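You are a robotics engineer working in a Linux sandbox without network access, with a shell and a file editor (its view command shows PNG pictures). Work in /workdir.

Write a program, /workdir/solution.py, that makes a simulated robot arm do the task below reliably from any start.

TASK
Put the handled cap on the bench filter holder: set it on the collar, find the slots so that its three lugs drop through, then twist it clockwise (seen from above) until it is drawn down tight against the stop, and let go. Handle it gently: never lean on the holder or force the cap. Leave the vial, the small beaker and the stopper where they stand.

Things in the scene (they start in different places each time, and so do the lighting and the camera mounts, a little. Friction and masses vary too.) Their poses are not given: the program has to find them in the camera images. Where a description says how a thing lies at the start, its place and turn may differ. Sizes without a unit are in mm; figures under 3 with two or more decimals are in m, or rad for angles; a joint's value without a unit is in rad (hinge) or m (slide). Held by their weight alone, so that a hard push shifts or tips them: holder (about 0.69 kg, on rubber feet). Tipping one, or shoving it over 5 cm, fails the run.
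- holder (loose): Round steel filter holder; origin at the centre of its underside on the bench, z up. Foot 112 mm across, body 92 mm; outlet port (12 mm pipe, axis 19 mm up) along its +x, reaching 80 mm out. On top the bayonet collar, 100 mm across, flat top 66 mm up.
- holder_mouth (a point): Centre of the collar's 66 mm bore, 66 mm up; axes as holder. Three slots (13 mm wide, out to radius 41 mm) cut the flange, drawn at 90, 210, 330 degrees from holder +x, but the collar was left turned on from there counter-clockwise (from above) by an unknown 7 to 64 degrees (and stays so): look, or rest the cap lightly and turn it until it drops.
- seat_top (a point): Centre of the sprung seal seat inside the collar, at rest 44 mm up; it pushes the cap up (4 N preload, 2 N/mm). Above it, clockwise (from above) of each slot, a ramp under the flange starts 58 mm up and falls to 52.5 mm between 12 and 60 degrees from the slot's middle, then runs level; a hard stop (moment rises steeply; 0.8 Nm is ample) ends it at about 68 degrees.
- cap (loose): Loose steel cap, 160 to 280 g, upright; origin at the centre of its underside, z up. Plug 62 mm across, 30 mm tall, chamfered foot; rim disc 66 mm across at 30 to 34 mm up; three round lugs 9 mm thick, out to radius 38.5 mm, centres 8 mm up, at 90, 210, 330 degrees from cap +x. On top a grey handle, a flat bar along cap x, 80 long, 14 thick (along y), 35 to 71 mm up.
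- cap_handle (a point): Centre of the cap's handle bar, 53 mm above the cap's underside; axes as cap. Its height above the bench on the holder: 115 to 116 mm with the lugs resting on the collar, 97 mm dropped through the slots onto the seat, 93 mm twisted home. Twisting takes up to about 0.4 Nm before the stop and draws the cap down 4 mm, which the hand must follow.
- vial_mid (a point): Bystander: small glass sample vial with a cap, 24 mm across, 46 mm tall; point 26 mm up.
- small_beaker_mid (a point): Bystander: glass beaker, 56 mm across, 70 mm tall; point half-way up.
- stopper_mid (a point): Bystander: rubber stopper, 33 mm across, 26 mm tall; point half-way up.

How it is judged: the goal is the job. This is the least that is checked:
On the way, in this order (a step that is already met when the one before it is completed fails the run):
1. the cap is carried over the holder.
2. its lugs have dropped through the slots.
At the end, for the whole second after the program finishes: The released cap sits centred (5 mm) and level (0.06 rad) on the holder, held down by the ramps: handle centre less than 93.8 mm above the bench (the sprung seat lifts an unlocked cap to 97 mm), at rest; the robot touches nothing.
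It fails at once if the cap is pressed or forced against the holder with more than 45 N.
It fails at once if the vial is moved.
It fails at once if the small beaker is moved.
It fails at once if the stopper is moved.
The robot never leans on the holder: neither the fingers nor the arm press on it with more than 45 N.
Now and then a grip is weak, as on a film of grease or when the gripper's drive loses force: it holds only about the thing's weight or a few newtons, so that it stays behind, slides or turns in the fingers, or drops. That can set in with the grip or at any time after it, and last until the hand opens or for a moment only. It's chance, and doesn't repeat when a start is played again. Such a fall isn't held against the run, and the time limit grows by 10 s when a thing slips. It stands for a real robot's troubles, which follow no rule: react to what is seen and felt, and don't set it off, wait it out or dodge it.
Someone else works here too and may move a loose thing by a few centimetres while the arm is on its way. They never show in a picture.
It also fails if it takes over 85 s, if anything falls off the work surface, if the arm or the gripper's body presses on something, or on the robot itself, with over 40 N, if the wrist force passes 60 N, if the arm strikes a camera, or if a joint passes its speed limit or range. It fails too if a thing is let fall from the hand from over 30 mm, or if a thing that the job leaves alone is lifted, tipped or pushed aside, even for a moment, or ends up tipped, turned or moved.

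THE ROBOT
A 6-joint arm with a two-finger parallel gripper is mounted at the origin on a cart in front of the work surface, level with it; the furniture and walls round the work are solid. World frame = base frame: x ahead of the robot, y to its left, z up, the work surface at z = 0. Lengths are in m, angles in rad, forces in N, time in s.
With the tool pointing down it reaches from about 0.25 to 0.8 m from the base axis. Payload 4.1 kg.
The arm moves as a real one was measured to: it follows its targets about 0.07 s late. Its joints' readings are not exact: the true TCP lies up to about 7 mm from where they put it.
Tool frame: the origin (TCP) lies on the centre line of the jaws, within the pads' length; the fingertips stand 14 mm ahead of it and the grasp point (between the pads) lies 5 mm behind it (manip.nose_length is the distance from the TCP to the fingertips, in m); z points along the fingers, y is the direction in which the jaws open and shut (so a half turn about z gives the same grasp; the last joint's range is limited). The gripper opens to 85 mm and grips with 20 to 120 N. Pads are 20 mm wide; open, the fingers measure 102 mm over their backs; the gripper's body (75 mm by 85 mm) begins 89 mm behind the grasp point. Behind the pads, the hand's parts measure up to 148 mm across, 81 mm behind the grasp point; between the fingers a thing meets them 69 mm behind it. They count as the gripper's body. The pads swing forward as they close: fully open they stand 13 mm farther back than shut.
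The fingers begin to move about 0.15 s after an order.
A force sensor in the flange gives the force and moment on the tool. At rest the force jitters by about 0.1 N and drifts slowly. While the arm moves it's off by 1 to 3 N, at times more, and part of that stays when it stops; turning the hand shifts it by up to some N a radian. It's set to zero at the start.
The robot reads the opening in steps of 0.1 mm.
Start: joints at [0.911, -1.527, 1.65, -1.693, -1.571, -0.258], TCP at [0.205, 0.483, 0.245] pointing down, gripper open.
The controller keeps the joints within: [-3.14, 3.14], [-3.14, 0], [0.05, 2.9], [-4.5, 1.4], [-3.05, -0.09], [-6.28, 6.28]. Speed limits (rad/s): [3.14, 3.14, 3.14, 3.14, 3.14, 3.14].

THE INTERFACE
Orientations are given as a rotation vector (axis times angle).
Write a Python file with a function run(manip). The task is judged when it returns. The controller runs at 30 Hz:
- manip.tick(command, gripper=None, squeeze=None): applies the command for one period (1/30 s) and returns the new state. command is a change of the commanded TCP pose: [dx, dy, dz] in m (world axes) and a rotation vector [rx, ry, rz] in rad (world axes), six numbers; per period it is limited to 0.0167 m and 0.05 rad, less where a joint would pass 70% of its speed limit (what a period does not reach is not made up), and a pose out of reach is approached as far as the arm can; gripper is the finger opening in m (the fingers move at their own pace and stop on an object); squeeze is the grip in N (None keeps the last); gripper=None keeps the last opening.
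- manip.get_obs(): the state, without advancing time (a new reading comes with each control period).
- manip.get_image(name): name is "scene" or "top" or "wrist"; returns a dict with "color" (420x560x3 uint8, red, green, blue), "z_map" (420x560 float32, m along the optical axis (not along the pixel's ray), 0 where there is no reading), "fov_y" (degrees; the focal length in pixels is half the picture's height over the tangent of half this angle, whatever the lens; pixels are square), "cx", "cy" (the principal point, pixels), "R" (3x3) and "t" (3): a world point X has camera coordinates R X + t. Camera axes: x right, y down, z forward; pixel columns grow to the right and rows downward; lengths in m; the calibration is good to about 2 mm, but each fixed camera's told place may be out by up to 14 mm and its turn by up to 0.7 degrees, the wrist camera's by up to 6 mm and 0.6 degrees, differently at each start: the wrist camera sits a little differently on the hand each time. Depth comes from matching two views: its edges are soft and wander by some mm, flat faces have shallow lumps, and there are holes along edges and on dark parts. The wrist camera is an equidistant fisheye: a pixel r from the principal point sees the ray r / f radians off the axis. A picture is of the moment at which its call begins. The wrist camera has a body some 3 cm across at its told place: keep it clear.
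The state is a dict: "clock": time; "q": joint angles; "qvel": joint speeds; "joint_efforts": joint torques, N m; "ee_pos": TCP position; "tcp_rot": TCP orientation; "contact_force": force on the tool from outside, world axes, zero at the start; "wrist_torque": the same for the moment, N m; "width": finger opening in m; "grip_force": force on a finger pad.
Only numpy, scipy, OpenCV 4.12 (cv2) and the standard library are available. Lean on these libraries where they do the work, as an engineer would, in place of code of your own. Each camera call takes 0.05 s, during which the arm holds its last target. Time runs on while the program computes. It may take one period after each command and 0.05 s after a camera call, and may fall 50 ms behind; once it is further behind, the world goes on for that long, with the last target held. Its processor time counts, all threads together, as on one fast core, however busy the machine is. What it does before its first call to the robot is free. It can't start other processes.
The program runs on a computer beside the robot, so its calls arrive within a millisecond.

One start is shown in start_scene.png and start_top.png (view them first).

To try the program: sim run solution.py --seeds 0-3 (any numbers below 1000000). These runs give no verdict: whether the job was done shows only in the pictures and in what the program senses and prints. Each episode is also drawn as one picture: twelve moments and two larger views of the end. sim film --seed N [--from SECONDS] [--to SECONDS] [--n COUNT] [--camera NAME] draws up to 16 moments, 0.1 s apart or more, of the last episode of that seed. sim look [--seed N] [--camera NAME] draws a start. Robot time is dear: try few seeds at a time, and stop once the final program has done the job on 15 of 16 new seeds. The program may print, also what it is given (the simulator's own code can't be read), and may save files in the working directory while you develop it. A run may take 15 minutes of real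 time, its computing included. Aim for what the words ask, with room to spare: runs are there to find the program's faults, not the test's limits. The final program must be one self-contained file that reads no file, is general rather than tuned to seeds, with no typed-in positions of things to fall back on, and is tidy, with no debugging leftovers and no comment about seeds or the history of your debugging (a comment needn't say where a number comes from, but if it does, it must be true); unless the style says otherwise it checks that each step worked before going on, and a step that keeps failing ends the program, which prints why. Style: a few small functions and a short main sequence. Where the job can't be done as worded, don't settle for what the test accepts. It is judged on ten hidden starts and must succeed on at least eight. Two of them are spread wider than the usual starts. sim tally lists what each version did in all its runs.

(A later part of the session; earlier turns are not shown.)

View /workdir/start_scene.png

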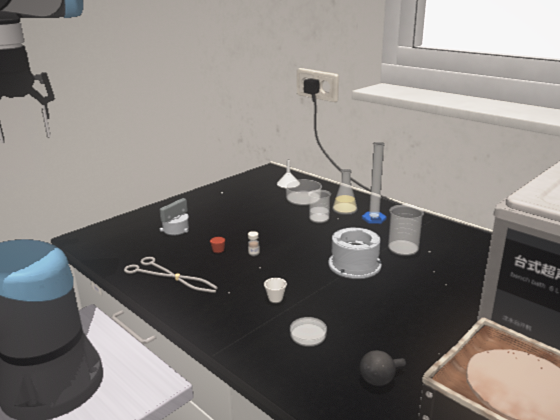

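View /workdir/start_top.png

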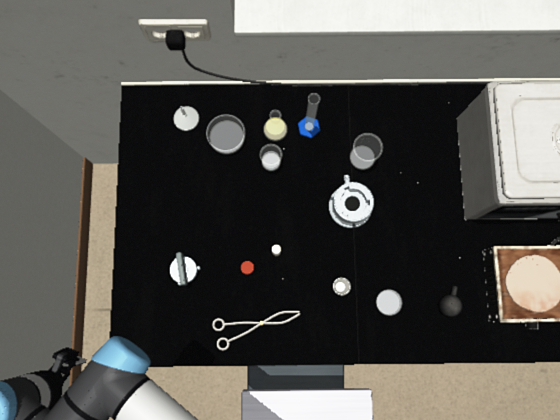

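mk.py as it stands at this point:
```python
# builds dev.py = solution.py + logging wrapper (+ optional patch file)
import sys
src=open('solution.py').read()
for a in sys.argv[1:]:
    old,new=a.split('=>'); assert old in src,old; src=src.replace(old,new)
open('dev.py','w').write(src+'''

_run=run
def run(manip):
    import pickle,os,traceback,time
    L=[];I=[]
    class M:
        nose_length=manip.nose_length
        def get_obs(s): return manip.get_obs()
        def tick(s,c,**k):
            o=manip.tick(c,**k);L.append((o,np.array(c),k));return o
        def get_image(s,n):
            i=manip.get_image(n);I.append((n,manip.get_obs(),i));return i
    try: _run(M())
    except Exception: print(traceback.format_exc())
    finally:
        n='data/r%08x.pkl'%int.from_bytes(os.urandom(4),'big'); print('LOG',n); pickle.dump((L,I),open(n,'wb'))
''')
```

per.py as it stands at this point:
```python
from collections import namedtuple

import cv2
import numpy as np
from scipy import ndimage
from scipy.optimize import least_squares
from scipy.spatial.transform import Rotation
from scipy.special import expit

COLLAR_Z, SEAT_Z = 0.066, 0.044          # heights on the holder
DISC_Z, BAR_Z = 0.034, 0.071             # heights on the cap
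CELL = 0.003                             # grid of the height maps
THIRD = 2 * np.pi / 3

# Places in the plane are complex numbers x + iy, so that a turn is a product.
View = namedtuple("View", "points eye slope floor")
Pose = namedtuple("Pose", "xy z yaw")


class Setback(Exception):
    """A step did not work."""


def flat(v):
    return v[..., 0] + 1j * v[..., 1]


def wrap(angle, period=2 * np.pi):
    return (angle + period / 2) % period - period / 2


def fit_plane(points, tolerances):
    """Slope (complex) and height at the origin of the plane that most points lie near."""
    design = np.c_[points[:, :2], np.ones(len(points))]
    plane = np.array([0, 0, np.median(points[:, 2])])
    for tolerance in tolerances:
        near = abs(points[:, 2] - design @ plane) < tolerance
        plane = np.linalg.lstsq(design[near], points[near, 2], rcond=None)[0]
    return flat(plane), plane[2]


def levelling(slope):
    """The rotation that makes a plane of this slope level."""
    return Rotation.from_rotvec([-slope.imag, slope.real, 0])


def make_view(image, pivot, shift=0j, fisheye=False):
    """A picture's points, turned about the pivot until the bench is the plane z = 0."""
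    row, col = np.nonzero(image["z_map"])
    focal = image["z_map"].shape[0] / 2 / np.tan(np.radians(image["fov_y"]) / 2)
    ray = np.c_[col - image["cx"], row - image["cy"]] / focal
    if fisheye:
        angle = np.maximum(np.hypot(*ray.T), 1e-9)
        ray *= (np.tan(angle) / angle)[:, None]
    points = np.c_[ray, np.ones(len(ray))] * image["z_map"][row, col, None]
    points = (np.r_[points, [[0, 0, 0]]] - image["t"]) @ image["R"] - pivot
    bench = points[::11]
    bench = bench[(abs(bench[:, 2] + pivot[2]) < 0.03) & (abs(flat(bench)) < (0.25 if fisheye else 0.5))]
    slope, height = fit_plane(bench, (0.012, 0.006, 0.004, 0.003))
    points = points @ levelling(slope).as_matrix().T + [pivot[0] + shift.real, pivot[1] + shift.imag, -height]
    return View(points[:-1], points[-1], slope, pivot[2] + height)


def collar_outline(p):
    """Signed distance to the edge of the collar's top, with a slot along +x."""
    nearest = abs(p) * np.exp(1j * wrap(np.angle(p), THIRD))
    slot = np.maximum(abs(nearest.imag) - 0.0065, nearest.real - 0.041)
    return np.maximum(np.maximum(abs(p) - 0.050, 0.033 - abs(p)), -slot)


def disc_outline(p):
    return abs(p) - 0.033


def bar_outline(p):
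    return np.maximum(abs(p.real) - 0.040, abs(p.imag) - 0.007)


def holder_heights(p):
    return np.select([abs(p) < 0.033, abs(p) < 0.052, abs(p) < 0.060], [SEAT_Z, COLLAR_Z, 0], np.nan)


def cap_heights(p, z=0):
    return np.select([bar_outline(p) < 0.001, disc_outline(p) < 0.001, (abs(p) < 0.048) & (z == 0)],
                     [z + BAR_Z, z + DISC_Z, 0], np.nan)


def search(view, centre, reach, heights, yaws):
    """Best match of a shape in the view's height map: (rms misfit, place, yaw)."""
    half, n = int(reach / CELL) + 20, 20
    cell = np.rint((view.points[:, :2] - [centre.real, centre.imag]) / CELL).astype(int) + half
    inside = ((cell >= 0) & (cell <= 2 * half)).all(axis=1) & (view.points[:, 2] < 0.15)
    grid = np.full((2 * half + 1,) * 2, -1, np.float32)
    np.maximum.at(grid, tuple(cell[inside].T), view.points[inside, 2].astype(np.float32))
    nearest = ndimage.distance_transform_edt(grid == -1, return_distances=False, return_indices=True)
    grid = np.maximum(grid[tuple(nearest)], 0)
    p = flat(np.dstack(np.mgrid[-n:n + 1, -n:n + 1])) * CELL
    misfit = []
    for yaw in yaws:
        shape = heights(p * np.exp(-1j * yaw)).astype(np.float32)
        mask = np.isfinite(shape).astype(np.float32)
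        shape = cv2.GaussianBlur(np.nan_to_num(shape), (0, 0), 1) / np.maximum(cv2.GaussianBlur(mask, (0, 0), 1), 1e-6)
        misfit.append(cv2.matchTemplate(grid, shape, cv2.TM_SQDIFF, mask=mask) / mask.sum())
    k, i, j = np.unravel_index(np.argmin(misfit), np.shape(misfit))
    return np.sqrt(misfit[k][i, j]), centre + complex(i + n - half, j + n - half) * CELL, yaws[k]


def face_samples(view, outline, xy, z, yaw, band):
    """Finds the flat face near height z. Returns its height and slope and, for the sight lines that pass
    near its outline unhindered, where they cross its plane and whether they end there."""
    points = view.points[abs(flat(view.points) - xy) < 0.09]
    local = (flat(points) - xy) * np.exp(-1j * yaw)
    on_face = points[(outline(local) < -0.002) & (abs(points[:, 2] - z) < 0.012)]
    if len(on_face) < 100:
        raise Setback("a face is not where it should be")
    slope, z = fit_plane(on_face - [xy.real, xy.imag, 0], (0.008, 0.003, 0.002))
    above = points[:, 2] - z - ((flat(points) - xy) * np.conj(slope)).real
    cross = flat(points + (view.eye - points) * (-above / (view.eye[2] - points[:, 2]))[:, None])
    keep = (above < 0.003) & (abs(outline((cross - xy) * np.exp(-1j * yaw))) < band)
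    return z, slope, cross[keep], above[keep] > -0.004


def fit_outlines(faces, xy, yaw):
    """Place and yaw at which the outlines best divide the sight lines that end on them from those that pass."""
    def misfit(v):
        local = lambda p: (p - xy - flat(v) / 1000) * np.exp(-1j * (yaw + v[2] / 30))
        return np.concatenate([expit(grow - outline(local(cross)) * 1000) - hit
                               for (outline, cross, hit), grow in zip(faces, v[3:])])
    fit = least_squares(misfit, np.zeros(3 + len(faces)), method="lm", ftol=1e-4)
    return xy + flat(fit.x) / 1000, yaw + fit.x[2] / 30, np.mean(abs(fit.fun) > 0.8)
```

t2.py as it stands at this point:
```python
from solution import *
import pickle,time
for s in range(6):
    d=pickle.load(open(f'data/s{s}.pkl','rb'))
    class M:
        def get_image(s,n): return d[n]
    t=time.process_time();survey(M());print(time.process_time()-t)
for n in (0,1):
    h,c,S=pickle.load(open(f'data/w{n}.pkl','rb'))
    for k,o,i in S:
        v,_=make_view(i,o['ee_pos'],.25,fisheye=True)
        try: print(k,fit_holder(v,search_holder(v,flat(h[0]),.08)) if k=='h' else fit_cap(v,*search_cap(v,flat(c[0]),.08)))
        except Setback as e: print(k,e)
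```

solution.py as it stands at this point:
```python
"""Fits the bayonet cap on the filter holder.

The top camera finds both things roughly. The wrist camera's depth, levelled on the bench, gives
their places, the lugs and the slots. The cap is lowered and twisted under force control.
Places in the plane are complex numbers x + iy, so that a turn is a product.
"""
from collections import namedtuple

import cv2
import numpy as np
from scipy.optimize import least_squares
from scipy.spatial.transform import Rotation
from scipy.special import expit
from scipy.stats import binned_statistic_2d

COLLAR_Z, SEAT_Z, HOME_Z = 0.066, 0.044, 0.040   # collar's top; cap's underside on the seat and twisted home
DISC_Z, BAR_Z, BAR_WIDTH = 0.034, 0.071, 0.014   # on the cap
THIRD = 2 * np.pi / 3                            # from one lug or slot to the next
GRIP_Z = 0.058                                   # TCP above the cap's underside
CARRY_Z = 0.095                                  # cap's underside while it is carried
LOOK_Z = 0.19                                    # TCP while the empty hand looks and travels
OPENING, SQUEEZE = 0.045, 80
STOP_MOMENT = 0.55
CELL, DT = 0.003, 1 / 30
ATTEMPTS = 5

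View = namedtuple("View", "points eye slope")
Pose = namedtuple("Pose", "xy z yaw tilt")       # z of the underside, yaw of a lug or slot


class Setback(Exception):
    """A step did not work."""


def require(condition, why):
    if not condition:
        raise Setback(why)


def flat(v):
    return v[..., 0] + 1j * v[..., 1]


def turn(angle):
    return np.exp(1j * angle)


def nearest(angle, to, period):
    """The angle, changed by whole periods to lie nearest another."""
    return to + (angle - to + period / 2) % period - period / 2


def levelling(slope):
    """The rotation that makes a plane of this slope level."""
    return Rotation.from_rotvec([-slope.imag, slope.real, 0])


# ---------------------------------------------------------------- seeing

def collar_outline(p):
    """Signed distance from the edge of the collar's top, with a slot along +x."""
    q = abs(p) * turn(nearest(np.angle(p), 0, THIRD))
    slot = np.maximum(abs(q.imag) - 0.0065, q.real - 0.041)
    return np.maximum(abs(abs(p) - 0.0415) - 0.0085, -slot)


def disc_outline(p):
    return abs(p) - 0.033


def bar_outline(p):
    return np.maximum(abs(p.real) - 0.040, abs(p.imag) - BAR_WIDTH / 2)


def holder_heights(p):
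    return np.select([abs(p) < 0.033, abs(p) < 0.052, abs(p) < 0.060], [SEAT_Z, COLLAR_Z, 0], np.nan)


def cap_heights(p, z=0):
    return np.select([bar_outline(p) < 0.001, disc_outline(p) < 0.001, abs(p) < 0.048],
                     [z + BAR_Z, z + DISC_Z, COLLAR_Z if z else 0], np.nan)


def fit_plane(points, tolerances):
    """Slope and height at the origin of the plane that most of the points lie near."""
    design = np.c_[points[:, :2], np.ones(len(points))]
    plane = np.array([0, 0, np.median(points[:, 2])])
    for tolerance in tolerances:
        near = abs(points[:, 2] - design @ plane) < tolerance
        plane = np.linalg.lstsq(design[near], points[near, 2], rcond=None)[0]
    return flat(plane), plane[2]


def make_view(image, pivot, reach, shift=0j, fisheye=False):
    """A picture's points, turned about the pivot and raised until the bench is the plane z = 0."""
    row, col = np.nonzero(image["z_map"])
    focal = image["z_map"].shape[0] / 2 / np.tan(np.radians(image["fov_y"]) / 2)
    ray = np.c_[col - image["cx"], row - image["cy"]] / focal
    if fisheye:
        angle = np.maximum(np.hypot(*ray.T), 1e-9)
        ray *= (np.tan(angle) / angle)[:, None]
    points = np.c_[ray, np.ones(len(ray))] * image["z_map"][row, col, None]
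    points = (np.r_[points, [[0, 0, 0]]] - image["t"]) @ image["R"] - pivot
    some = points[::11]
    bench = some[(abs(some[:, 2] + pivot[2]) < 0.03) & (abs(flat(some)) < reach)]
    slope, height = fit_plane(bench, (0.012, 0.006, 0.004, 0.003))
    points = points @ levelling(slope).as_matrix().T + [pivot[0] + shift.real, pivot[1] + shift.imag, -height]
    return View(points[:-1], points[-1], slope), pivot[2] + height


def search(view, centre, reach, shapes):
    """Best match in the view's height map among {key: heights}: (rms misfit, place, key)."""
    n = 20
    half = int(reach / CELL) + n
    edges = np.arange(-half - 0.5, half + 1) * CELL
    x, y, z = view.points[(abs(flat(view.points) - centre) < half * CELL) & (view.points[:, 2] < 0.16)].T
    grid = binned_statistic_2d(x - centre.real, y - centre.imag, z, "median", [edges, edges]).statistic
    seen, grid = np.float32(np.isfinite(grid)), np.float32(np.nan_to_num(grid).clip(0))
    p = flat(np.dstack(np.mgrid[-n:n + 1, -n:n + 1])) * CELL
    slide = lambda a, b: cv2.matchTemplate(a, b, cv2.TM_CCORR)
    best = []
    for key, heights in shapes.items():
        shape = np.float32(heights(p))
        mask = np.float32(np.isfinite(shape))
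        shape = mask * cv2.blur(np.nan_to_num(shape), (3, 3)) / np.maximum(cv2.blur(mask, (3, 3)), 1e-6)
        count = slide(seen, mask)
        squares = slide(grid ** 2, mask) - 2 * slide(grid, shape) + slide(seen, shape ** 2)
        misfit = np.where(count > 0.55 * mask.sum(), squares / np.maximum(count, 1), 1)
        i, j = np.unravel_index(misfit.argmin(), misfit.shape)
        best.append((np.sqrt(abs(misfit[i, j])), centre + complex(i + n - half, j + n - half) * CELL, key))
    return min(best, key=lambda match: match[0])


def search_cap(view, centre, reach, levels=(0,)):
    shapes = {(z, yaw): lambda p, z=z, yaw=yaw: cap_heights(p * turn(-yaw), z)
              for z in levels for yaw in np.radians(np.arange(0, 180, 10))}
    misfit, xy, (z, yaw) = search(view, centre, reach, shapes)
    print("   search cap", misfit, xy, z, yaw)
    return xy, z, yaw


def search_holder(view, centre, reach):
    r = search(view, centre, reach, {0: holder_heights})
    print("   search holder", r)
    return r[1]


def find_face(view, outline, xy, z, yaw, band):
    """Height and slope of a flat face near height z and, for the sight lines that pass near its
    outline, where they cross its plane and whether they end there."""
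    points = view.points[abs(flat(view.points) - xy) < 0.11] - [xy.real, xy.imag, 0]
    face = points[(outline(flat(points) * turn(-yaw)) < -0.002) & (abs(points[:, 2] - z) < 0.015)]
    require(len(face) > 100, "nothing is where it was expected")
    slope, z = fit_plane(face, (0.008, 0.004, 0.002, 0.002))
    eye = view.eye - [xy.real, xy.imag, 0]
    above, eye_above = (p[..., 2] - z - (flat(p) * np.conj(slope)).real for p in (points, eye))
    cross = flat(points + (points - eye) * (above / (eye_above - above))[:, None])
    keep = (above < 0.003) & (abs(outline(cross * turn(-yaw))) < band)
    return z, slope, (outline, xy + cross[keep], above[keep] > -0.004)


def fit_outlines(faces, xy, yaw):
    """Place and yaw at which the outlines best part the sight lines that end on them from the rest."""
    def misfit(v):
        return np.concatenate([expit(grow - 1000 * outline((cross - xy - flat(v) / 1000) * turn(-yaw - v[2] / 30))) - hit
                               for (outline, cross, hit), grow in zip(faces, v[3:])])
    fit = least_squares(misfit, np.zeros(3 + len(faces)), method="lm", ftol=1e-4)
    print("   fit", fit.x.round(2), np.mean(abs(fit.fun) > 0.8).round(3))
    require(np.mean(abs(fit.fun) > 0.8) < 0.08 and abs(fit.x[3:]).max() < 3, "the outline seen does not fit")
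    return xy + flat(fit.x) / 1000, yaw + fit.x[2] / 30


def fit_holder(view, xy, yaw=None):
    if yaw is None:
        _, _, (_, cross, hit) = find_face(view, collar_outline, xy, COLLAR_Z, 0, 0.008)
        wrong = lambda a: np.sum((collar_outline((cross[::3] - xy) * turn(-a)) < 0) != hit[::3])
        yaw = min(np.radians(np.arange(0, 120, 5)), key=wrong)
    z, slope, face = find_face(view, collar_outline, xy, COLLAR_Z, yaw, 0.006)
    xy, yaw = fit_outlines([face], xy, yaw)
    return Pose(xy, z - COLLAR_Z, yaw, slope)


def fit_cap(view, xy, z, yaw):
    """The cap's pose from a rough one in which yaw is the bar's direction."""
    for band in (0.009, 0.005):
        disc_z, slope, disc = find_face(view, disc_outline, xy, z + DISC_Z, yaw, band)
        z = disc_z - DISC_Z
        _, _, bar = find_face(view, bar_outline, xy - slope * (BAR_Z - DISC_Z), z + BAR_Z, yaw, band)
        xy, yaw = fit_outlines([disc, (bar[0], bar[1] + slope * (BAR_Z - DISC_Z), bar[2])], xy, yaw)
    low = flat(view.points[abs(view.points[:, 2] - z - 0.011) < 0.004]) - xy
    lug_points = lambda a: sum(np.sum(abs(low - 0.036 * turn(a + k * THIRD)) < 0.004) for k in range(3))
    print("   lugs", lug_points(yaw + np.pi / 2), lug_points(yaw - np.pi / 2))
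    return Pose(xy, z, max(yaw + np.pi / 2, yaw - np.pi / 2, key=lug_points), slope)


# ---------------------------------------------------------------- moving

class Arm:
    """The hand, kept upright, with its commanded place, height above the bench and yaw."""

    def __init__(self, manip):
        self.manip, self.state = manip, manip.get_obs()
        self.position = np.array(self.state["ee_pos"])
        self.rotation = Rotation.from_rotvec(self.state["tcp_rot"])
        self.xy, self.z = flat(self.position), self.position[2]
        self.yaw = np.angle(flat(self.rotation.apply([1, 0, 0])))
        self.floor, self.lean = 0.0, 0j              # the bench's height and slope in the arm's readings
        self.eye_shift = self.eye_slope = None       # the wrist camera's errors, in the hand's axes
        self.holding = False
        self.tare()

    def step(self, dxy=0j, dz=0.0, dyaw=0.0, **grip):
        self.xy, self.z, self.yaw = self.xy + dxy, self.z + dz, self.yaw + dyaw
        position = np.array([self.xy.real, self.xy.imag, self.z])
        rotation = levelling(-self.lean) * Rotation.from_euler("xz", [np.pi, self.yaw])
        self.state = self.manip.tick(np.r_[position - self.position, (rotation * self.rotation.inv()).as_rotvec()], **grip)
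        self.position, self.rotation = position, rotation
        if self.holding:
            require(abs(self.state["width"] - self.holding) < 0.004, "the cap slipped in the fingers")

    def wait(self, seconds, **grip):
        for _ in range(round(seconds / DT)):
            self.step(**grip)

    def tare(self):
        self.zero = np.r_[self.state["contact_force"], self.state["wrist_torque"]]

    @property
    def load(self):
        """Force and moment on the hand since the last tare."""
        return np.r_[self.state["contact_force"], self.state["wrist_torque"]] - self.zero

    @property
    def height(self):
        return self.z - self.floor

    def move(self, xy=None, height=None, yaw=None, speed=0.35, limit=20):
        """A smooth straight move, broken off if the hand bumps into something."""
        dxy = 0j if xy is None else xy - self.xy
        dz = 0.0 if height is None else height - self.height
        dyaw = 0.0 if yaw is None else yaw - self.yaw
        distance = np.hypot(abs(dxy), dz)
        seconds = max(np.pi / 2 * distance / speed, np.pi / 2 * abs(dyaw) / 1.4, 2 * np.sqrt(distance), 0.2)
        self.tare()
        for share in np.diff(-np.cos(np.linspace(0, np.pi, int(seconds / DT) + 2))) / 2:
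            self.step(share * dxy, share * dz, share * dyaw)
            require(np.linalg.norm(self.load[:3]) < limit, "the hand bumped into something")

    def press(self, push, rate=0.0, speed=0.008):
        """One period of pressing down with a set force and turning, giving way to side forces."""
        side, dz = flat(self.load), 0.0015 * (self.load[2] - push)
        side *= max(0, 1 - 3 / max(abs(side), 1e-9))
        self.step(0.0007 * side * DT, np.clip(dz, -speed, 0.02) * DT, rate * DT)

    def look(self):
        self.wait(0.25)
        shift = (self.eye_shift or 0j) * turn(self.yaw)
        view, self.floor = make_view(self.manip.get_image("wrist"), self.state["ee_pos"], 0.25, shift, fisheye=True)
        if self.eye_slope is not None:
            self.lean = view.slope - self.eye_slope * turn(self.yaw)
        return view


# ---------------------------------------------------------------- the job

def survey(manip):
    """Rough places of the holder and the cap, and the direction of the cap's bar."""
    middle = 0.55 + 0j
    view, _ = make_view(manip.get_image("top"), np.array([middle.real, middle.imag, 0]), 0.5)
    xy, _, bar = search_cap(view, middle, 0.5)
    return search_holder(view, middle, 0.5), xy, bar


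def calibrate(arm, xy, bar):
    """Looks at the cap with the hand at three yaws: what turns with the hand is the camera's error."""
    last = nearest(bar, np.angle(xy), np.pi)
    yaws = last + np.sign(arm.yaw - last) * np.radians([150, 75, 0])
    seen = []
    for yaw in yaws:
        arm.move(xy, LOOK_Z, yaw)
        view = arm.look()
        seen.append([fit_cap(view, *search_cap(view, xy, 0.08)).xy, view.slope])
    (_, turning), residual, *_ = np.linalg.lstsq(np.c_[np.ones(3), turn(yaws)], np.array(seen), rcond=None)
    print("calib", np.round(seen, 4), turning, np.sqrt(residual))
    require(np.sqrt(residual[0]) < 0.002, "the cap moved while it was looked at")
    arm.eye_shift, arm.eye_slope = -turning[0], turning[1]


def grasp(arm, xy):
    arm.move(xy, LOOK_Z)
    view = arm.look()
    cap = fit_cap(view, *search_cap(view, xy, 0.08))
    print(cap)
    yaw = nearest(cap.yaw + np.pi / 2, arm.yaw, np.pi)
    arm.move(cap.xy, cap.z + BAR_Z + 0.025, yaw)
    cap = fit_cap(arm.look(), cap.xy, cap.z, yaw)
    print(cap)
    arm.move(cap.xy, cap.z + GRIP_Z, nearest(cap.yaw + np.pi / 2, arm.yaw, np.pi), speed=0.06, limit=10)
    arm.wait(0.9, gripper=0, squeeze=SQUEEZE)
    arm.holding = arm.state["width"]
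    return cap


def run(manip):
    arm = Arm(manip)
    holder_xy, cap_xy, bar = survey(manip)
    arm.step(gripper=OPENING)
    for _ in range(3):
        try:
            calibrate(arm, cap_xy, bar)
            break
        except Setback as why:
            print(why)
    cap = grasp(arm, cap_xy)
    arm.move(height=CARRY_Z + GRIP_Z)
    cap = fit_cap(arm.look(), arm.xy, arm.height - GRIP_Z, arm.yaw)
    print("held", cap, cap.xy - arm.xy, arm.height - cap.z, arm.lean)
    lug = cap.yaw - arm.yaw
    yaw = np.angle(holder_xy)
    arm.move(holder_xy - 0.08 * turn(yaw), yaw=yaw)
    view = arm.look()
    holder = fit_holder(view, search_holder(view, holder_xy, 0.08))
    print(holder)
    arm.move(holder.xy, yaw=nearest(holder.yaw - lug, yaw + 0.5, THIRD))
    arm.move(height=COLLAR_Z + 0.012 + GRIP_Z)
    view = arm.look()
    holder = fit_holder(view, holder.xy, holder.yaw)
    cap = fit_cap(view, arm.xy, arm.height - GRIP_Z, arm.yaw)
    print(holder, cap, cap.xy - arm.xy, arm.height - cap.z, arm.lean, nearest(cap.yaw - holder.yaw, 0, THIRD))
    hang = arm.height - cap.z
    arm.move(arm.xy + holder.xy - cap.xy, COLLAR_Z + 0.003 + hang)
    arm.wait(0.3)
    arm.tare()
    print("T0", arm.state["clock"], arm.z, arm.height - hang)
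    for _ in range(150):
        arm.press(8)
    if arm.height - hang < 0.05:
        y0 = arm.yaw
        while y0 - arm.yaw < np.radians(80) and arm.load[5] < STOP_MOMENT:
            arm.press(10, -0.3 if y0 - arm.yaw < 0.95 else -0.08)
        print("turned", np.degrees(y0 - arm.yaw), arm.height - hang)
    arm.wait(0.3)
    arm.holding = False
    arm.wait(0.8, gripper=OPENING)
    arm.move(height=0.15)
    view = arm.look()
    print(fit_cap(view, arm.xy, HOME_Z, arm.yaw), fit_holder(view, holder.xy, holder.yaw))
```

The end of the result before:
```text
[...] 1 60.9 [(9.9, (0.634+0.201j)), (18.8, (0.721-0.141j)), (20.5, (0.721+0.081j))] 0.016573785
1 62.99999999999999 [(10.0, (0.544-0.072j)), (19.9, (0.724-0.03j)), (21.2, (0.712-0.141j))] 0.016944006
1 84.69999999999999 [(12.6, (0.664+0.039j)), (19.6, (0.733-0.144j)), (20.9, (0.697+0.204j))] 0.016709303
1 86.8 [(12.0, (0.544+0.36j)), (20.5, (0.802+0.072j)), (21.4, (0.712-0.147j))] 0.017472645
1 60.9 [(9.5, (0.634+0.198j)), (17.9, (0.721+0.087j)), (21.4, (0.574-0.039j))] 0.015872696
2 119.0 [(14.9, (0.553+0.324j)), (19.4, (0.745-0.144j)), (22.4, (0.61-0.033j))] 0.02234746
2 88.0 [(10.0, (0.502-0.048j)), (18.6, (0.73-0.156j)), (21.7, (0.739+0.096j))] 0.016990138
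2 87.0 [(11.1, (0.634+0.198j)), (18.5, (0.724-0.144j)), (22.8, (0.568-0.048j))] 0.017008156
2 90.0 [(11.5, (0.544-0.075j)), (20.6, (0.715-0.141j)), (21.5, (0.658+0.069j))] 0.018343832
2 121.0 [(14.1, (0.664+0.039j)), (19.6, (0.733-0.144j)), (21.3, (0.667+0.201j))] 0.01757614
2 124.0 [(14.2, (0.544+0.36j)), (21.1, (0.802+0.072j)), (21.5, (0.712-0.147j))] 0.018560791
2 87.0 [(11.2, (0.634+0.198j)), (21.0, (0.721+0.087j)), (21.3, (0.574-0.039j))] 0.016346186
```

```bash
cd /workdir; cat > solution.py <<'E'
"""Fits the bayonet cap on the filter holder.

The top camera finds both things roughly. The wrist camera's depth, levelled on the bench, gives
their places, the lugs and the slots. The cap is lowered and twisted under force control.
Every attempt starts by looking where the cap is, so a slip only costs another attempt.
Places in the plane are complex numbers x + iy, so that a turn is a product. Units: m, rad, N, s.
"""
from collections import namedtuple
from contextlib import suppress
from types import SimpleNamespace

import cv2
import numpy as np
from scipy.optimize import least_squares
from scipy.spatial.transform import Rotation
from scipy.special import expit
from scipy.stats import binned_statistic_2d

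COLLAR_Z, SEAT_Z, HOME_Z = 0.066, 0.044, 0.040   # collar's top; cap's underside on the seat and twisted home
DISC_Z, BAR_Z = 0.034, 0.071                     # tops of the cap's rim disc and handle bar
THIRD = 2 * np.pi / 3                            # from one lug or slot to the next
RAMP_END, STOP = np.radians([60, 68])            # twist from the slots
GRIP_Z = 0.058                                   # TCP above the cap's underside
CARRY_Z, LOOK_Z = 0.095 + GRIP_Z, 0.19           # TCP with the cap and without
OPENING, SQUEEZE = 0.045, 80
SENSOR_LEVER = 0.27                              # from the force sensor down to the cap
CELL, DT = 0.003, 1 / 30
ATTEMPTS = 7

View = namedtuple("View", "points eye slope floor")
Pose = namedtuple("Pose", "xy z yaw tilt")       # z of the underside, yaw of a lug or a slot


class Setback(Exception):
    """A step did not work."""


def require(condition, why):
    if not condition:
        raise Setback(why)


def flat(v):
    return v[..., 0] + 1j * v[..., 1]


def turn(angle):
    return np.exp(1j * angle)


def nearest(angle, to, period):
    """The angle, changed by whole periods to lie nearest another."""
    return to + (angle - to + period / 2) % period - period / 2


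def levelling(slope):
    """The rotation that makes a plane of this slope level."""
    return Rotation.from_rotvec([-slope.imag, slope.real, 0])


def beyond(value, margin):
    """The part of a reading that exceeds a margin."""
    return value * (1 - margin / max(abs(value), margin))


# ---------------------------------------------------------------- shapes

def collar_outline(p):
    """Signed distance from the edge of the collar's top, with a slot along +x."""
    q = abs(p) * turn(nearest(np.angle(p), 0, THIRD))
    slot = np.maximum(abs(q.imag) - 0.0065, q.real - 0.041)
    return np.maximum.reduce([abs(p) - 0.050, 0.033 - abs(p), -slot])


def disc_outline(p):
    return abs(p) - 0.033


def bar_outline(p):
    return np.maximum(abs(p.real) - 0.040, abs(p.imag) - 0.007)


def holder_heights(p):
    return np.select([abs(p) < 0.033, abs(p) < 0.052, abs(p) < 0.060], [SEAT_Z, COLLAR_Z, 0], np.nan)


def cap_heights(p, z):
    """Height map of the cap on the bench (z = 0) or on the holder."""
    return np.select([bar_outline(p) < 0.001, disc_outline(p) < 0.001, abs(p) < 0.048],
                     [z + BAR_Z, z + DISC_Z, COLLAR_Z if z else 0], np.nan)


# ---------------------------------------------------------------- seeing

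def fit_plane(points, tolerances):
    """Slope and height at the origin of the plane that most of the points lie near."""
    design = np.c_[points[:, :2], np.ones(len(points))]
    plane = np.array([0, 0, np.median(points[:, 2])])
    for tolerance in tolerances:
        near = abs(points[:, 2] - design @ plane) < tolerance
        plane = np.linalg.lstsq(design[near], points[near, 2], rcond=None)[0]
    return flat(plane), plane[2]


def make_view(image, pivot, reach, shift=0j, fisheye=False):
    """A picture's points, turned about the pivot and raised until the bench is the plane z = 0."""
    row, col = np.nonzero(image["z_map"])
    focal = image["z_map"].shape[0] / 2 / np.tan(np.radians(image["fov_y"]) / 2)
    ray = np.c_[col - image["cx"], row - image["cy"]] / focal
    if fisheye:
        angle = np.maximum(np.hypot(*ray.T), 1e-9)
        ray *= (np.tan(angle) / angle)[:, None]
    points = np.c_[ray, np.ones(len(ray))] * image["z_map"][row, col, None]
    points = (np.r_[points, [[0, 0, 0]]] - image["t"]) @ image["R"] - pivot   # the last is the camera itself
    some = points[::11]
    bench = some[(abs(some[:, 2] + pivot[2]) < 0.03) & (abs(flat(some)) < reach)]
    slope, height = fit_plane(bench, (0.012, 0.006, 0.004, 0.003))
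    points = points @ levelling(slope).as_matrix().T + [pivot[0] + shift.real, pivot[1] + shift.imag, -height]
    return View(points[:-1], points[-1], slope, pivot[2] + height)


def search(view, centre, reach, ceiling, shapes):
    """The best match among {key: height function} in the view's height map: (rms misfit, place, key)."""
    n = 20
    half = int(reach / CELL) + n
    edges = np.arange(-half - 0.5, half + 1) * CELL
    x, y, z = view.points[(abs(flat(view.points) - centre) < half * CELL) & (view.points[:, 2] < ceiling)].T
    grid = binned_statistic_2d(x - centre.real, y - centre.imag, z, "median", [edges, edges]).statistic
    seen, grid = np.float32(np.isfinite(grid)), np.float32(np.nan_to_num(grid).clip(0))
    p = flat(np.dstack(np.mgrid[-n:n + 1, -n:n + 1])) * CELL
    matches = []
    for key, heights in shapes.items():
        shape = np.float32(heights(p))
        mask = np.float32(np.isfinite(shape))
        shape = mask * cv2.blur(np.nan_to_num(shape), (3, 3)) / np.maximum(cv2.blur(mask, (3, 3)), 1e-6)
        count, gg, gs, ss = (cv2.matchTemplate(a, b, cv2.TM_CCORR)
                             for a, b in [(seen, mask), (grid ** 2, mask), (grid, shape), (seen, shape ** 2)])
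        misfit = np.where(count > 0.55 * mask.sum(), abs(gg - 2 * gs + ss) / np.maximum(count, 1), 1)
        i, j = np.unravel_index(misfit.argmin(), misfit.shape)
        matches.append((np.sqrt(misfit[i, j]), centre + complex(i + n - half, j + n - half) * CELL, key))
    return min(matches, key=lambda match: match[0])


def search_cap(view, centre, reach):
    """Rough place, height and bar direction of the cap: on the bench, in the holder or on its collar."""
    shapes = {(z, bar): lambda p, z=z, bar=bar: cap_heights(p * turn(-bar), z)
              for z in (0, SEAT_Z, COLLAR_Z) for bar in np.radians(np.arange(0, 180, 10))}
    misfit, xy, (z, bar) = search(view, centre, reach, 0.16, shapes)
    require(misfit < 0.02, "no upright cap is to be seen")
    return xy, z, bar


def search_holder(view, centre, reach):
    misfit, xy, _ = search(view, centre, reach, COLLAR_Z + 0.02, {"holder": holder_heights})
    require(misfit < 0.025, "the holder is not to be seen")
    return xy


def find_face(view, outline, xy, z, yaw, band):
    """Height and slope of a flat face near height z and, for the sight lines that pass near its
    outline, where they cross its plane and whether they end there."""
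    origin = [xy.real, xy.imag, 0]
    points, eye = view.points[abs(flat(view.points) - xy) < 0.13] - origin, view.eye - origin
    face = points[(outline(flat(points) * turn(-yaw)) < -0.002) & (abs(points[:, 2] - z) < 0.015)]
    require(len(face) > 100, "a thing is not where it was expected")
    slope, z = fit_plane(face, (0.008, 0.004, 0.002, 0.002))
    above, eye_above = (p[..., 2] - z - (flat(p) * np.conj(slope)).real for p in (points, eye))
    cross = flat(points + (points - eye) * (above / (eye_above - above))[:, None])
    keep = (above < 0.003) & (abs(outline(cross * turn(-yaw))) < band)
    require(keep.sum() > 100, "a thing's outline is hidden")
    return z, slope, xy + cross[keep], above[keep] > -0.004


def fit_outlines(faces, xy, yaw):
    """Place and yaw at which the outlines best part the sight lines that end on them from the rest.
    Each outline may also shrink or grow a little, as the depth's edges are soft."""
    def pose(v):
        return xy + flat(v) / 1000, yaw + v[2] / 30

    def misfit(v):
        centre, angle = pose(v)
        return np.concatenate([expit(grow - 1000 * outline((cross - centre) * turn(-angle))) - hit
                               for (outline, cross, hit), grow in zip(faces, v[3:])])

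    fit = least_squares(misfit, np.zeros(3 + len(faces)), method="lm", ftol=1e-4, max_nfev=200)
    require(np.mean(abs(fit.fun) > 0.8) < 0.1 and abs(fit.x[3:]).max() < 4, "the outline seen does not fit")
    return pose(fit.x)


def fit_holder(view, xy):
    """The holder's pose from a rough place."""
    _, _, cross, hit = find_face(view, collar_outline, xy, COLLAR_Z, 0, 0.009)
    xy, _ = fit_outlines([(collar_outline, cross, hit)], xy, 0)
    yaw = min(np.radians(np.arange(0, 120, 5)),
              key=lambda a: np.sum((collar_outline((cross - xy) * turn(-a)) < -0.001) != hit))
    z, tilt, cross, hit = find_face(view, collar_outline, xy, COLLAR_Z, yaw, 0.006)
    xy, yaw = fit_outlines([(collar_outline, cross, hit)], xy, yaw)
    return Pose(xy, z - COLLAR_Z, yaw, tilt)


def fit_cap(view, xy, z, bar):
    """The cap's pose from a rough place, height and bar direction."""
    for band in (0.009, 0.005):
        disc_z, tilt, *disc = find_face(view, disc_outline, xy, z + DISC_Z, bar, band)
        z, overhang = disc_z - DISC_Z, -tilt * (BAR_Z - DISC_Z)
        _, _, cross, hit = find_face(view, bar_outline, xy + overhang, z + BAR_Z, bar, band)
        xy, bar = fit_outlines([(disc_outline, *disc), (bar_outline, cross - overhang, hit)], xy, bar)
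    at_lug_height = flat(view.points[abs(view.points[:, 2] - z - 0.011) < 0.004]) - xy
    yaw = max(bar + np.pi / 2, bar - np.pi / 2,
              key=lambda a: np.sum(abs(at_lug_height[:, None] - 0.036 * turn(a + THIRD * np.arange(3))) < 0.004))
    return Pose(xy, z, yaw, tilt)


# ---------------------------------------------------------------- moving

class Arm:
    """The hand, kept upright, with its commanded place and yaw."""

    def __init__(self, manip):
        self.manip, self.state = manip, manip.get_obs()
        self.adopt_readings()
        self.tare()
        self.start = self.xy, self.z, self.yaw
        self.floor, self.lean = 0.0, 0j              # the bench's height and slope in the arm's readings
        self.eye_shift, self.eye_slope = 0j, None    # the wrist camera's errors, in the hand's axes
        self.grip = None                             # the fingers' opening while they hold the cap

    def adopt_readings(self):
        self.xy, self.z = flat(self.state["ee_pos"]), self.state["ee_pos"][2]
        self.rotation = Rotation.from_rotvec(self.state["tcp_rot"])
        self.yaw = nearest(np.angle(flat(self.rotation.apply([1, 0, 0]))), getattr(self, "yaw", 0), 2 * np.pi)

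    def tare(self):
        self.zero = np.r_[self.state["contact_force"], self.state["wrist_torque"]]

    @property
    def load(self):
        """Force and moment on the hand since the last tare."""
        return np.r_[self.state["contact_force"], self.state["wrist_torque"]] - self.zero

    @property
    def height(self):
        return self.z - self.floor

    def step(self, dxy=0j, dz=0.0, dyaw=0.0, **fingers):
        self.xy, self.z, self.yaw = self.xy + dxy, self.z + dz, self.yaw + dyaw
        before, self.rotation = self.rotation, levelling(-self.lean) * Rotation.from_euler("xz", [np.pi, self.yaw])
        self.state = self.manip.tick([dxy.real, dxy.imag, dz, *(self.rotation * before.inv()).as_rotvec()], **fingers)
        require(self.grip is None or abs(self.state["width"] - self.grip) < 0.004, "the grip gave way")

    def wait(self, seconds, **fingers):
        for _ in range(round(seconds / DT)):
            self.step(**fingers)

    def move(self, xy=None, height=None, yaw=None, speed=0.35, limit=20):
        """A smooth straight move, broken off if the hand bumps into something."""
        dxy = 0j if xy is None else xy - self.xy
        dz = 0.0 if height is None else height - self.height
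        dyaw = 0.0 if yaw is None else yaw - self.yaw
        distance = np.hypot(abs(dxy), dz)
        seconds = max(np.pi / 2 * distance / speed, np.pi / 2 * abs(dyaw) / 1.4, 2 * np.sqrt(distance), 0.1)
        self.tare()
        for share in np.diff(-np.cos(np.linspace(0, np.pi, int(seconds / DT) + 2))) / 2:
            self.step(share * dxy, share * dz, share * dyaw)
            if np.linalg.norm(self.load[:3]) > limit:
                for _ in range(4):
                    self.step(-share * dxy, -share * dz, -share * dyaw)
                raise Setback("the hand bumped into something")

    def press(self, push, rate=None):
        """One period of pressing down with a set force, turning at a rate or else giving way to the moment.
        The side force is taken from the moments, which drift less than the forces as the hand turns."""
        side = 1j * flat(self.load[3:]) / SENSOR_LEVER
        if rate is None:
            rate = 0.5 * beyond(self.load[5], 0.05)
        self.step(0.0007 * beyond(side, 2) * DT, max(0.001 * (self.load[2] - push), -0.01) * DT, rate * DT)

    def look(self):
        """The wrist camera's view, once the arm has come to rest."""
        self.wait(0.3)
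        self.adopt_readings()
        view = make_view(self.manip.get_image("wrist"), self.state["ee_pos"], 0.25,
                         self.eye_shift * turn(self.yaw), fisheye=True)
        self.floor = view.floor
        if self.eye_slope is not None:
            self.lean = view.slope - self.eye_slope * turn(self.yaw)
        return view


# ---------------------------------------------------------------- the job

def survey(arm, known):
    """Rough places from the top camera, with the arm out of its way."""
    arm.move(*arm.start)
    middle = 0.5 + 0j
    view = make_view(arm.manip.get_image("top"), np.array([middle.real, middle.imag, 0]), 0.5)
    view = view._replace(points=view.points[abs(flat(view.points)) < 0.82])
    known.cap, known.cap_z, known.bar = search_cap(view, middle, 0.5)
    known.holder = known.cap if known.cap_z else search_holder(view, middle, 0.5)


def look_at_cap(arm, known, yaw=None):
    """Finds the cap from above. If that fails, its place stays unknown."""
    arm.move(known.cap, LOOK_Z, yaw)
    view, known.cap = arm.look(), None
    cap = fit_cap(view, *search_cap(view, arm.xy, 0.1))
    known.cap, known.cap_z = cap.xy, cap.z
    return view, cap


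def calibrate(arm, known):
    """Looks at the cap with the hand at three yaws: what turns with the hand is the camera's error."""
    last = nearest(known.bar, np.angle(known.cap), np.pi)
    yaws = last + np.copysign(np.radians([150, 75, 0]), arm.yaw - last)
    seen = [(cap.xy, view.slope) for view, cap in (look_at_cap(arm, known, yaw) for yaw in yaws)]
    (_, turning), squares, *_ = np.linalg.lstsq(np.c_[np.ones(3), turn(yaws)], np.array(seen), rcond=None)
    require(np.sqrt(squares[0]) < 0.002, "the cap moved while it was looked at")
    arm.eye_shift, arm.eye_slope = -turning[0], turning[1]


def twist_seen(view, cap):
    """How far a cap in the holder is twisted from the slots, and whether it is home.
    With the lugs hidden the bar gives the twist only up to 60 degrees; the height settles the rest."""
    holder = fit_holder(view, cap.xy)
    z = cap.z - holder.z
    angle = nearest(holder.yaw - cap.yaw, np.interp(z, [HOME_Z, SEAT_Z], [RAMP_END, RAMP_END / 4]), THIRD / 2)
    home = z < HOME_Z + 0.001 and angle > STOP - 0.07 and abs(cap.xy - holder.xy) < 0.005 and abs(cap.tilt) < 0.05
    return angle, home


def grasp(arm, known, cap):
    """Takes the handle, after a last look from just above it."""
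    arm.move(cap.xy, cap.z + BAR_Z + 0.028, nearest(cap.yaw + np.pi / 2, arm.yaw, np.pi))
    close = fit_cap(arm.look(), cap.xy, cap.z, arm.yaw)
    require(abs(close.xy - cap.xy) < 0.006, "the cap has moved")
    arm.move(close.xy, close.z + GRIP_Z, nearest(close.yaw + np.pi / 2, arm.yaw, np.pi), speed=0.035, limit=8)
    arm.wait(0.2)
    arm.tare()
    arm.wait(0.7, gripper=0, squeeze=SQUEEZE)
    require(0.005 < arm.state["width"] < 0.017, "the fingers did not close on the handle")
    known.cap, arm.grip = close.xy, arm.state["width"]


def held_cap(arm, view, slide=0.012):
    """The cap's pose, if it still hangs straight in the fingers."""
    cap = fit_cap(view, arm.xy, arm.height - GRIP_Z, arm.yaw)
    require(abs(cap.xy - arm.xy) < 0.004 and abs(cap.tilt) < 0.04 and abs(arm.height - GRIP_Z - cap.z) < slide,
            "the cap has shifted in the fingers")
    return cap


def carry(arm, known):
    """Brings the cap over the bore with its lugs over the slots. Returns how far it hangs below the TCP."""
    arm.move(height=CARRY_Z)
    held_cap(arm, arm.look(), slide=0.004)
    for _ in range(3):
        outward = np.angle(known.holder)
        arm.move(known.holder - 0.08 * turn(outward), yaw=outward)   # the camera is now right above the holder
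        view = arm.look()
        cap, holder = held_cap(arm, view), fit_holder(view, search_holder(view, known.holder, 0.08))
        known.holder = holder.xy
        arm.move(holder.xy, yaw=nearest(arm.yaw + holder.yaw - cap.yaw, outward + STOP / 2, THIRD))
        view = arm.look()
        cap = held_cap(arm, view)
        with suppress(Setback):
            miss = fit_holder(view, holder.xy).xy - cap.xy
            if abs(miss) < 0.005:
                known.cap, known.cap_z, hang = holder.xy, COLLAR_Z, arm.height - cap.z
                break
    else:
        raise Setback("the cap cannot be lined up with the holder")
    arm.move(arm.xy + miss, COLLAR_Z + 0.005 + hang, speed=0.06, limit=8)
    return hang


def insert(arm, hang):
    """Lowers the cap lightly until its lugs have passed the slots and it rests on the seat."""
    arm.wait(0.3)
    arm.tare()
    for _ in range(round(8 / DT)):
        arm.press(8)
        if arm.height - hang < SEAT_Z + 0.001 and arm.load[2] > 4:
            return
    raise Setback("the lugs did not drop through the slots")


def twist(arm, angle):
    """Twists on from this angle until the moment jumps at the stop. The hand bears the seat's spring
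    force, which eases the ramps and keeps the holder's feet from skidding."""
    slots, running = arm.yaw + angle, 0.15
    while (angle := slots - arm.yaw) < STOP + 0.12:
        moment = arm.load[5]
        if angle < RAMP_END:
            running += 0.1 * (moment - running)
        elif moment > running + 0.2:
            return
        require(moment < 0.8, "the cap jams")
        arm.press(12, -0.35 if angle < RAMP_END else -0.07)


def set_down(arm, known):
    """Lowers a cap that is still in the fingers until it stands where it last stood or was to go."""
    above = known.cap_z + GRIP_Z + 0.025
    if abs(arm.xy - known.cap) > 0.008:
        arm.move(known.cap, CARRY_Z)
    if arm.height > above:
        arm.move(height=above, speed=0.15)
        arm.wait(0.2)
        arm.tare()
    for _ in range(round(6 / DT)):
        if arm.load[2] > 6 or arm.state["width"] < 0.004:
            break
        arm.press(10, 0)


def let_go(arm, known):
    """Opens the hand, never with the cap in mid-air, and rises."""
    if arm.grip is not None:
        arm.grip = None
        if arm.state["width"] > 0.004:
            set_down(arm, known)
        known.cap = arm.xy
    arm.wait(0.6, gripper=OPENING)
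    arm.move(height=max(arm.height, LOOK_Z))


def attempt(arm, known):
    """Takes the job on from wherever the cap now is. True if it is found twisted home."""
    if known.cap is None:
        survey(arm, known)
    if arm.eye_slope is None:
        calibrate(arm, known)
    view, cap = look_at_cap(arm, known)
    in_holder = abs(cap.z - SEAT_Z) < 0.008
    angle, home = twist_seen(view, cap) if in_holder else (0, False)
    if not home:
        grasp(arm, known, cap)
        if not in_holder:
            insert(arm, carry(arm, known))
        twist(arm, angle)
    return home


def run(manip):
    arm = Arm(manip)
    known = SimpleNamespace(cap=None, cap_z=None, bar=None, holder=None)
    arm.step(gripper=OPENING)
    for _ in range(ATTEMPTS):
        why = "the cap was not seen twisted home"
        try:
            if attempt(arm, known):
                print("Done: the cap is twisted home.")
                return
        except Setback as setback:
            why = str(setback)
            print(f"Setback at {arm.state['clock']:.1f} s: {why}")
        try:
            let_go(arm, known)
        except Setback as setback:
            why = f"{setback} while letting go"
            break
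    print(f"Gave up: {why}")
E
cat > mk.py <<'E'
# builds dev.py = solution.py + logging wrapper, with optional text patches old=>new
import sys
src=open('solution.py').read()
for a in sys.argv[1:]:
    old,new=a.split('=>'); assert old in src,old; src=src.replace(old,new.replace('\\n','\n'))
open('dev.py','w').write(src+'''

def _wrap(name,show):
    f=globals()[name]
    def g(*a,**k):
        r=f(*a,**k); print('  ',name,show(r,*a)); return r
    globals()[name]=g
_p=lambda p:'%.1f %.1f z%.1f yaw%.1f tilt%.3f'%(p.xy.real*1e3,p.xy.imag*1e3,p.z*1e3,np.degrees(p.yaw)%120,abs(p.tilt))
_wrap('fit_holder',lambda r,*a:_p(r))
_wrap('search',lambda r,*a:'%.1f %s'%(r[0]*1e3,np.round(r[1],3)))
_wrap('held_cap',lambda r,arm,*a:_p(r)+' off %s hang %.1f'%(np.round((r.xy-arm.xy)*1e3,1),(arm.height-r.z)*1e3))
_wrap('calibrate',lambda r,arm,*a:(np.round(arm.eye_shift*1e3,1),np.round(arm.eye_slope,4)))
_wrap('twist_seen',lambda r,v,c:(round(np.degrees(r[0]),1),r[1],_p(c)))
_wrap('insert',lambda r,arm,h:(setattr(arm,'y0',arm.yaw),round(arm.state['clock'],1),round((arm.height-h)*1e3,1),arm.load.round(2)))
_wrap('twist',lambda r,arm,h:(round(arm.state['clock'],1),round(np.degrees(getattr(arm,'y0',0)-arm.yaw),1),arm.load.round(2)))
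_run=run
def run(manip):
    import pickle,os,traceback,time
    L=[];I=[]
    class M:
        nose_length=manip.nose_length
        def get_obs(s): return manip.get_obs()
        def tick(s,c,**k):
            o=manip.tick(c,**k);L.append((o,np.array(c),k));return o
        def get_image(s,n):
            i=manip.get_image(n);I.append((n,manip.get_obs(),i));return i
    try: _run(M())
    except Exception: print(traceback.format_exc())
    finally:
        n='data/r%08x.pkl'%int.from_bytes(os.urandom(4),'big'); print('LOG',n); pickle.dump((L,I),open(n,'wb'))
''')
E
cat > t2.py <<'E'
from dev import *
import pickle,time
for s in range(6):
    d=pickle.load(open(f'data/s{s}.pkl','rb'))
    a=SimpleNamespace(move=lambda *a:0,start=(),manip=SimpleNamespace(get_image=lambda n:d[n]));k=SimpleNamespace();survey(a,k);print(k)
for n in (0,1):
    h,c,S=pickle.load(open(f'data/w{n}.pkl','rb'))
    for k,o,i in S[4:]:
        v=make_view(i,o['ee_pos'],.25,fisheye=True);fit_holder(v,search_holder(v,flat(h[0]),.08))
L,I=pickle.load(open('data/r2e8eea4c.pkl','rb'))
V=[(make_view(i,o['ee_pos'],.25,fisheye=True),flat(o['ee_pos'])) for n,o,i in I[-3:]]
fit_holder(V[0][0],search_holder(V[0][0],.547-.012j,.08));fit_holder(*V[1])
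v,xy=V[2];twist_seen(v,fit_cap(v,*search_cap(v,xy,.1)))
E
python3 mk.py; python3 t2.py
```

```text
   search 8.1 (0.554+0.321j)
   search 10.0 (0.578-0.009j)
namespace(cap=(0.554+0.321j), cap_z=0, bar=np.float64(1.0471975511965976), holder=(0.578-0.009000000000000001j))
   search 8.2 (0.503-0.048j)
   search 10.4 (0.563+0.204j)
namespace(cap=(0.503-0.048j), cap_z=0, bar=np.float64(1.3962634015954636), holder=(0.563+0.20400000000000001j))
   search 8.6 (0.632+0.201j)
   search 9.8 (0.545-0.012j)
namespace(cap=(0.632+0.201j), cap_z=0, bar=np.float64(1.3962634015954636), holder=(0.545-0.012j))
   search 9.4 (0.542-0.072j)
   search 10.0 (0.632+0.267j)
namespace(cap=(0.542-0.07200000000000001j), cap_z=0, bar=np.float64(0.3490658503988659), holder=(0.632+0.267j))
   search 9.0 (0.662+0.042j)
   search 10.4 (0.557+0.12j)
namespace(cap=(0.662+0.042j), cap_z=0, bar=np.float64(0.5235987755982988), holder=(0.557+0.12j))
   search 9.0 (0.545+0.36j)
   search 9.7 (0.5-0.066j)
namespace(cap=(0.545+0.36j), cap_z=0, bar=np.float64(0.3490658503988659), holder=(0.5-0.066j))
   search 11.0 (0.556+0.21j)
   fit_holder 556.3 213.6 z0.1 yaw107.5 tilt0.002
   search 11.9 (0.556+0.213j)
   fit_holder 557.1 212.5 z0.1 yaw106.7 tilt0.002
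   search 12.3 (0.556+0.213j)
   fit_holder 555.3 210.5 z0.1 yaw107.3 tilt0.001
   search 9.9 (0.552+0.213j)
   fit_holder 556.2 211.0 z0.1 yaw106.9 tilt0.005
   search 10.6 (0.505-0.07j)
   fit_holder 508.3 -69.7 z0.1 yaw103.5 tilt0.002
   search 12.1 (0.508-0.07j)
   fit_holder 507.6 -70.1 z0.1 yaw103.2 tilt0.001
   search 12.3 (0.505-0.07j)
   fit_holder 505.2 -71.1 z0.1 yaw103.9 tilt0.002
   search 11.6 (0.505-0.07j)
   fit_holder 506.1 -71.6 z0.2 yaw103.2 tilt0.003
   search 11.3 (0.532-0.018j)
   fit_holder 531.0 -18.7 z-0.3 yaw11.1 tilt0.002
   fit_holder 533.9 -19.2 z-0.4 yaw12.5 tilt0.002
   search 10.7 (0.528-0.017j)
   fit_holder 531.5 -19.2 z-0.4 yaw119.3 tilt0.002
   twist_seen (np.float64(68.0), np.True_, '531.7 -20.8 z39.8 yaw111.2 tilt0.003')
```

```bash
cd /workdir; sim run dev.py --seeds 1-4
```

```text
seed 1: ran (29.32 s, 1.32 s of it while the program computed)
  peaks (forces smoothed over 0.04 s; joint_speed as a share of its limit): {'wrist_N': 11.01, 'joint_speed': 0.53}
  printed:
       search 8.5 (0.542-0.075j)
       search 10.4 (0.632+0.267j)
       search 11.0 (0.551-0.096j)
       search 11.2 (0.542-0.095j)
       search 10.0 (0.541-0.087j)
       calibrate (np.complex128(1.5-2.8j), np.complex128(-0.0026+0.0025j))
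       search 11.5 (0.543-0.09j)
       held_cap 547.4 -88.1 z94.5 yaw49.2 tilt0.005 off (0.3+0.4j) hang 58.3
       held_cap 558.5 236.4 z94.6 yaw53.4 tilt0.008 off (0.2+0.6j) hang 58.3
       search 12.1 (0.635+0.246j)
       fit_holder 634.7 244.9 z0.1 yaw3.5 tilt0.002
       held_cap 634.4 245.4 z94.8 yaw3.4 tilt0.005 off (-0.4+0.4j) hang 58.4
       fit_holder 635.3 244.7 z-0.1 yaw3.5 tilt0.002
       insert (None, 21.4, np.float64(43.4), array([-1.51, -0.69,  4.21, -0.13,  0.48,  0.  ]))
       twist (26.1, np.float64(67.1), array([-6.47, -2.3 , 11.77,  0.03,  0.65,  0.34]))
       search 7.8 (0.633+0.244j)
       fit_holder 635.6 245.7 z0.1 yaw2.9 tilt0.005
       twist_seen (np.float64(66.5), np.True_, '635.8 244.4 z40.5 yaw116.5 tilt0.002')
    Done: the cap is twisted home.
    LOG data/r072a42af.pkl
seed 2: ran (29.1 s, 1.3 s of it while the program computed)
  peaks (forces smoothed over 0.04 s; joint_speed as a share of its limit): {'wrist_N': 9.14, 'joint_speed': 0.54}; upsets: ['cap was moved 19 mm at 2.8 s']
  printed:
       search 8.1 (0.554+0.321j)
       search 11.0 (0.578-0.009j)
       search 9.8 (0.563+0.309j)
       search 15.1 (0.564+0.301j)
       search 10.2 (0.553+0.296j)
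       calibrate (np.complex128(3.5+2.1j), np.complex128(0.0001-0.0046j))
       search 8.7 (0.553+0.299j)
       held_cap 555.0 303.4 z94.6 yaw31.1 tilt0.005 off (-0.4+0.1j) hang 58.2
       held_cap 498.0 -7.5 z94.2 yaw88.9 tilt0.005 off (-0.1+0.2j) hang 58.2
       search 12.4 (0.56-0.012j)
       fit_holder 560.5 -11.2 z0.4 yaw110.4 tilt0.001
       held_cap 560.2 -10.9 z94.4 yaw110.4 tilt0.006 off (-0.3+0.3j) hang 58.1
       fit_holder 560.6 -10.1 z0.3 yaw110.2 tilt0.001
       insert (None, 20.7, np.float64(44.1), array([-1.12,  1.07,  4.07,  0.13,  0.26,  0.01]))
       twist (25.9, np.float64(68.9), array([-1.87,  1.29, 12.17,  0.1 ,  0.32,  0.33]))
       search 6.6 (0.561-0.008j)
       fit_holder 561.8 -10.3 z0.3 yaw109.9 tilt0.004
       twist_seen (np.float64(67.7), np.True_, '562.0 -9.9 z40.7 yaw102.2 tilt0.005')
    Done: the cap is twisted home.
    LOG data/r24f52de8.pkl
seed 3: ran (28.92 s, 1.35 s of it while the program computed)
  peaks (forces smoothed over 0.04 s; joint_speed as a share of its limit): {'wrist_N': 9.82, 'joint_speed': 0.6}; upsets: ['cap was moved 25 mm at 2.3 s']
  printed:
       search 9.2 (0.5-0.051j)
       search 9.7 (0.56+0.204j)
       search 12.9 (0.485-0.009j)
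       search 16.7 (0.482-0.011j)
       search 11.0 (0.483-0.018j)
       calibrate (np.complex128(-1+1j), np.complex128(-0.0033+0.0046j))
       search 11.0 (0.483-0.016j)
       held_cap 484.1 -11.8 z94.7 yaw44.4 tilt0.006 off (-0.1+0.5j) hang 58.2
       held_cap 485.3 177.1 z94.8 yaw110.1 tilt0.012 off (0.4+0.5j) hang 58.2
       search 12.8 (0.554+0.213j)
       fit_holder 554.7 211.2 z0.2 yaw107.2 tilt0.003
       held_cap 555.1 211.6 z95.1 yaw107.1 tilt0.011 off (0.4+0.4j) hang 58.2
       fit_holder 554.6 212.3 z0.1 yaw107.2 tilt0.003
       insert (None, 20.7, np.float64(43.8), array([-0.08, -0.27,  4.25, -0.07,  0.1 , -0.01]))
       twist (25.8, np.float64(68.4), array([-0.39, -1.13, 12.47, -0.07,  0.3 ,  0.3 ]))
       search 6.4 (0.554+0.215j)
       fit_holder 555.6 212.6 z0.1 yaw108.2 tilt0.004
       twist_seen (np.float64(69.5), np.True_, '555.1 212.7 z40.4 yaw98.6 tilt0.003')
    Done: the cap is twisted home.
    LOG data/rb0bf4560.pkl
seed 4: ran (29.52 s, 1.16 s of it while the program computed)
  peaks (forces smoothed over 0.04 s; joint_speed as a share of its limit): {'wrist_N': 10.67, 'joint_speed': 0.57}
  printed:
       search 10.0 (0.548+0.36j)
       search 10.1 (0.5-0.066j)
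       search 7.7 (0.548+0.348j)
       search 14.5 (0.549+0.346j)
       search 12.7 (0.544+0.347j)
       calibrate (np.complex128(-1.7+1j), np.complex128(-0.003+0.0022j))
       search 8.3 (0.543+0.347j)
       held_cap 546.9 347.6 z94.3 yaw46.6 tilt0.006 off (0.1+0.1j) hang 58.4
       held_cap 421.0 -55.5 z93.5 yaw22.4 tilt0.007 off (0.4-0.1j) hang 58.3
       search 12.4 (0.506-0.069j)
       fit_holder 505.0 -69.8 z0.1 yaw104.4 tilt0.002
       held_cap 505.0 -69.5 z93.8 yaw105.0 tilt0.006 off 0.3j hang 58.4
       fit_holder 505.9 -69.8 z0.0 yaw103.1 tilt0.001
       insert (None, 21.1, np.float64(43.6), array([-3.1 ,  0.3 ,  4.75,  0.12,  0.39, -0.01]))
       twist (26.4, np.float64(69.1), array([-3.41,  4.99, 11.91,  0.67,  0.6 ,  0.25]))
       search 6.9 (0.503-0.07j)
       fit_holder 506.2 -69.7 z0.1 yaw102.7 tilt0.004
       twist_seen (np.float64(65.8), np.True_, '505.8 -70.6 z40.4 yaw96.9 tilt0.005')
    Done: the cap is twisted home.
    LOG data/re593dcb0.pkl
seed 1 drawn, picture: /workdir/pics/film_14_1.png
seed 2 drawn, picture: /workdir/pics/film_14_2.png
seed 3 drawn, picture: /workdir/pics/film_14_3.png
seed 4 drawn, picture: /workdir/pics/film_14_4.png
4 run
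```

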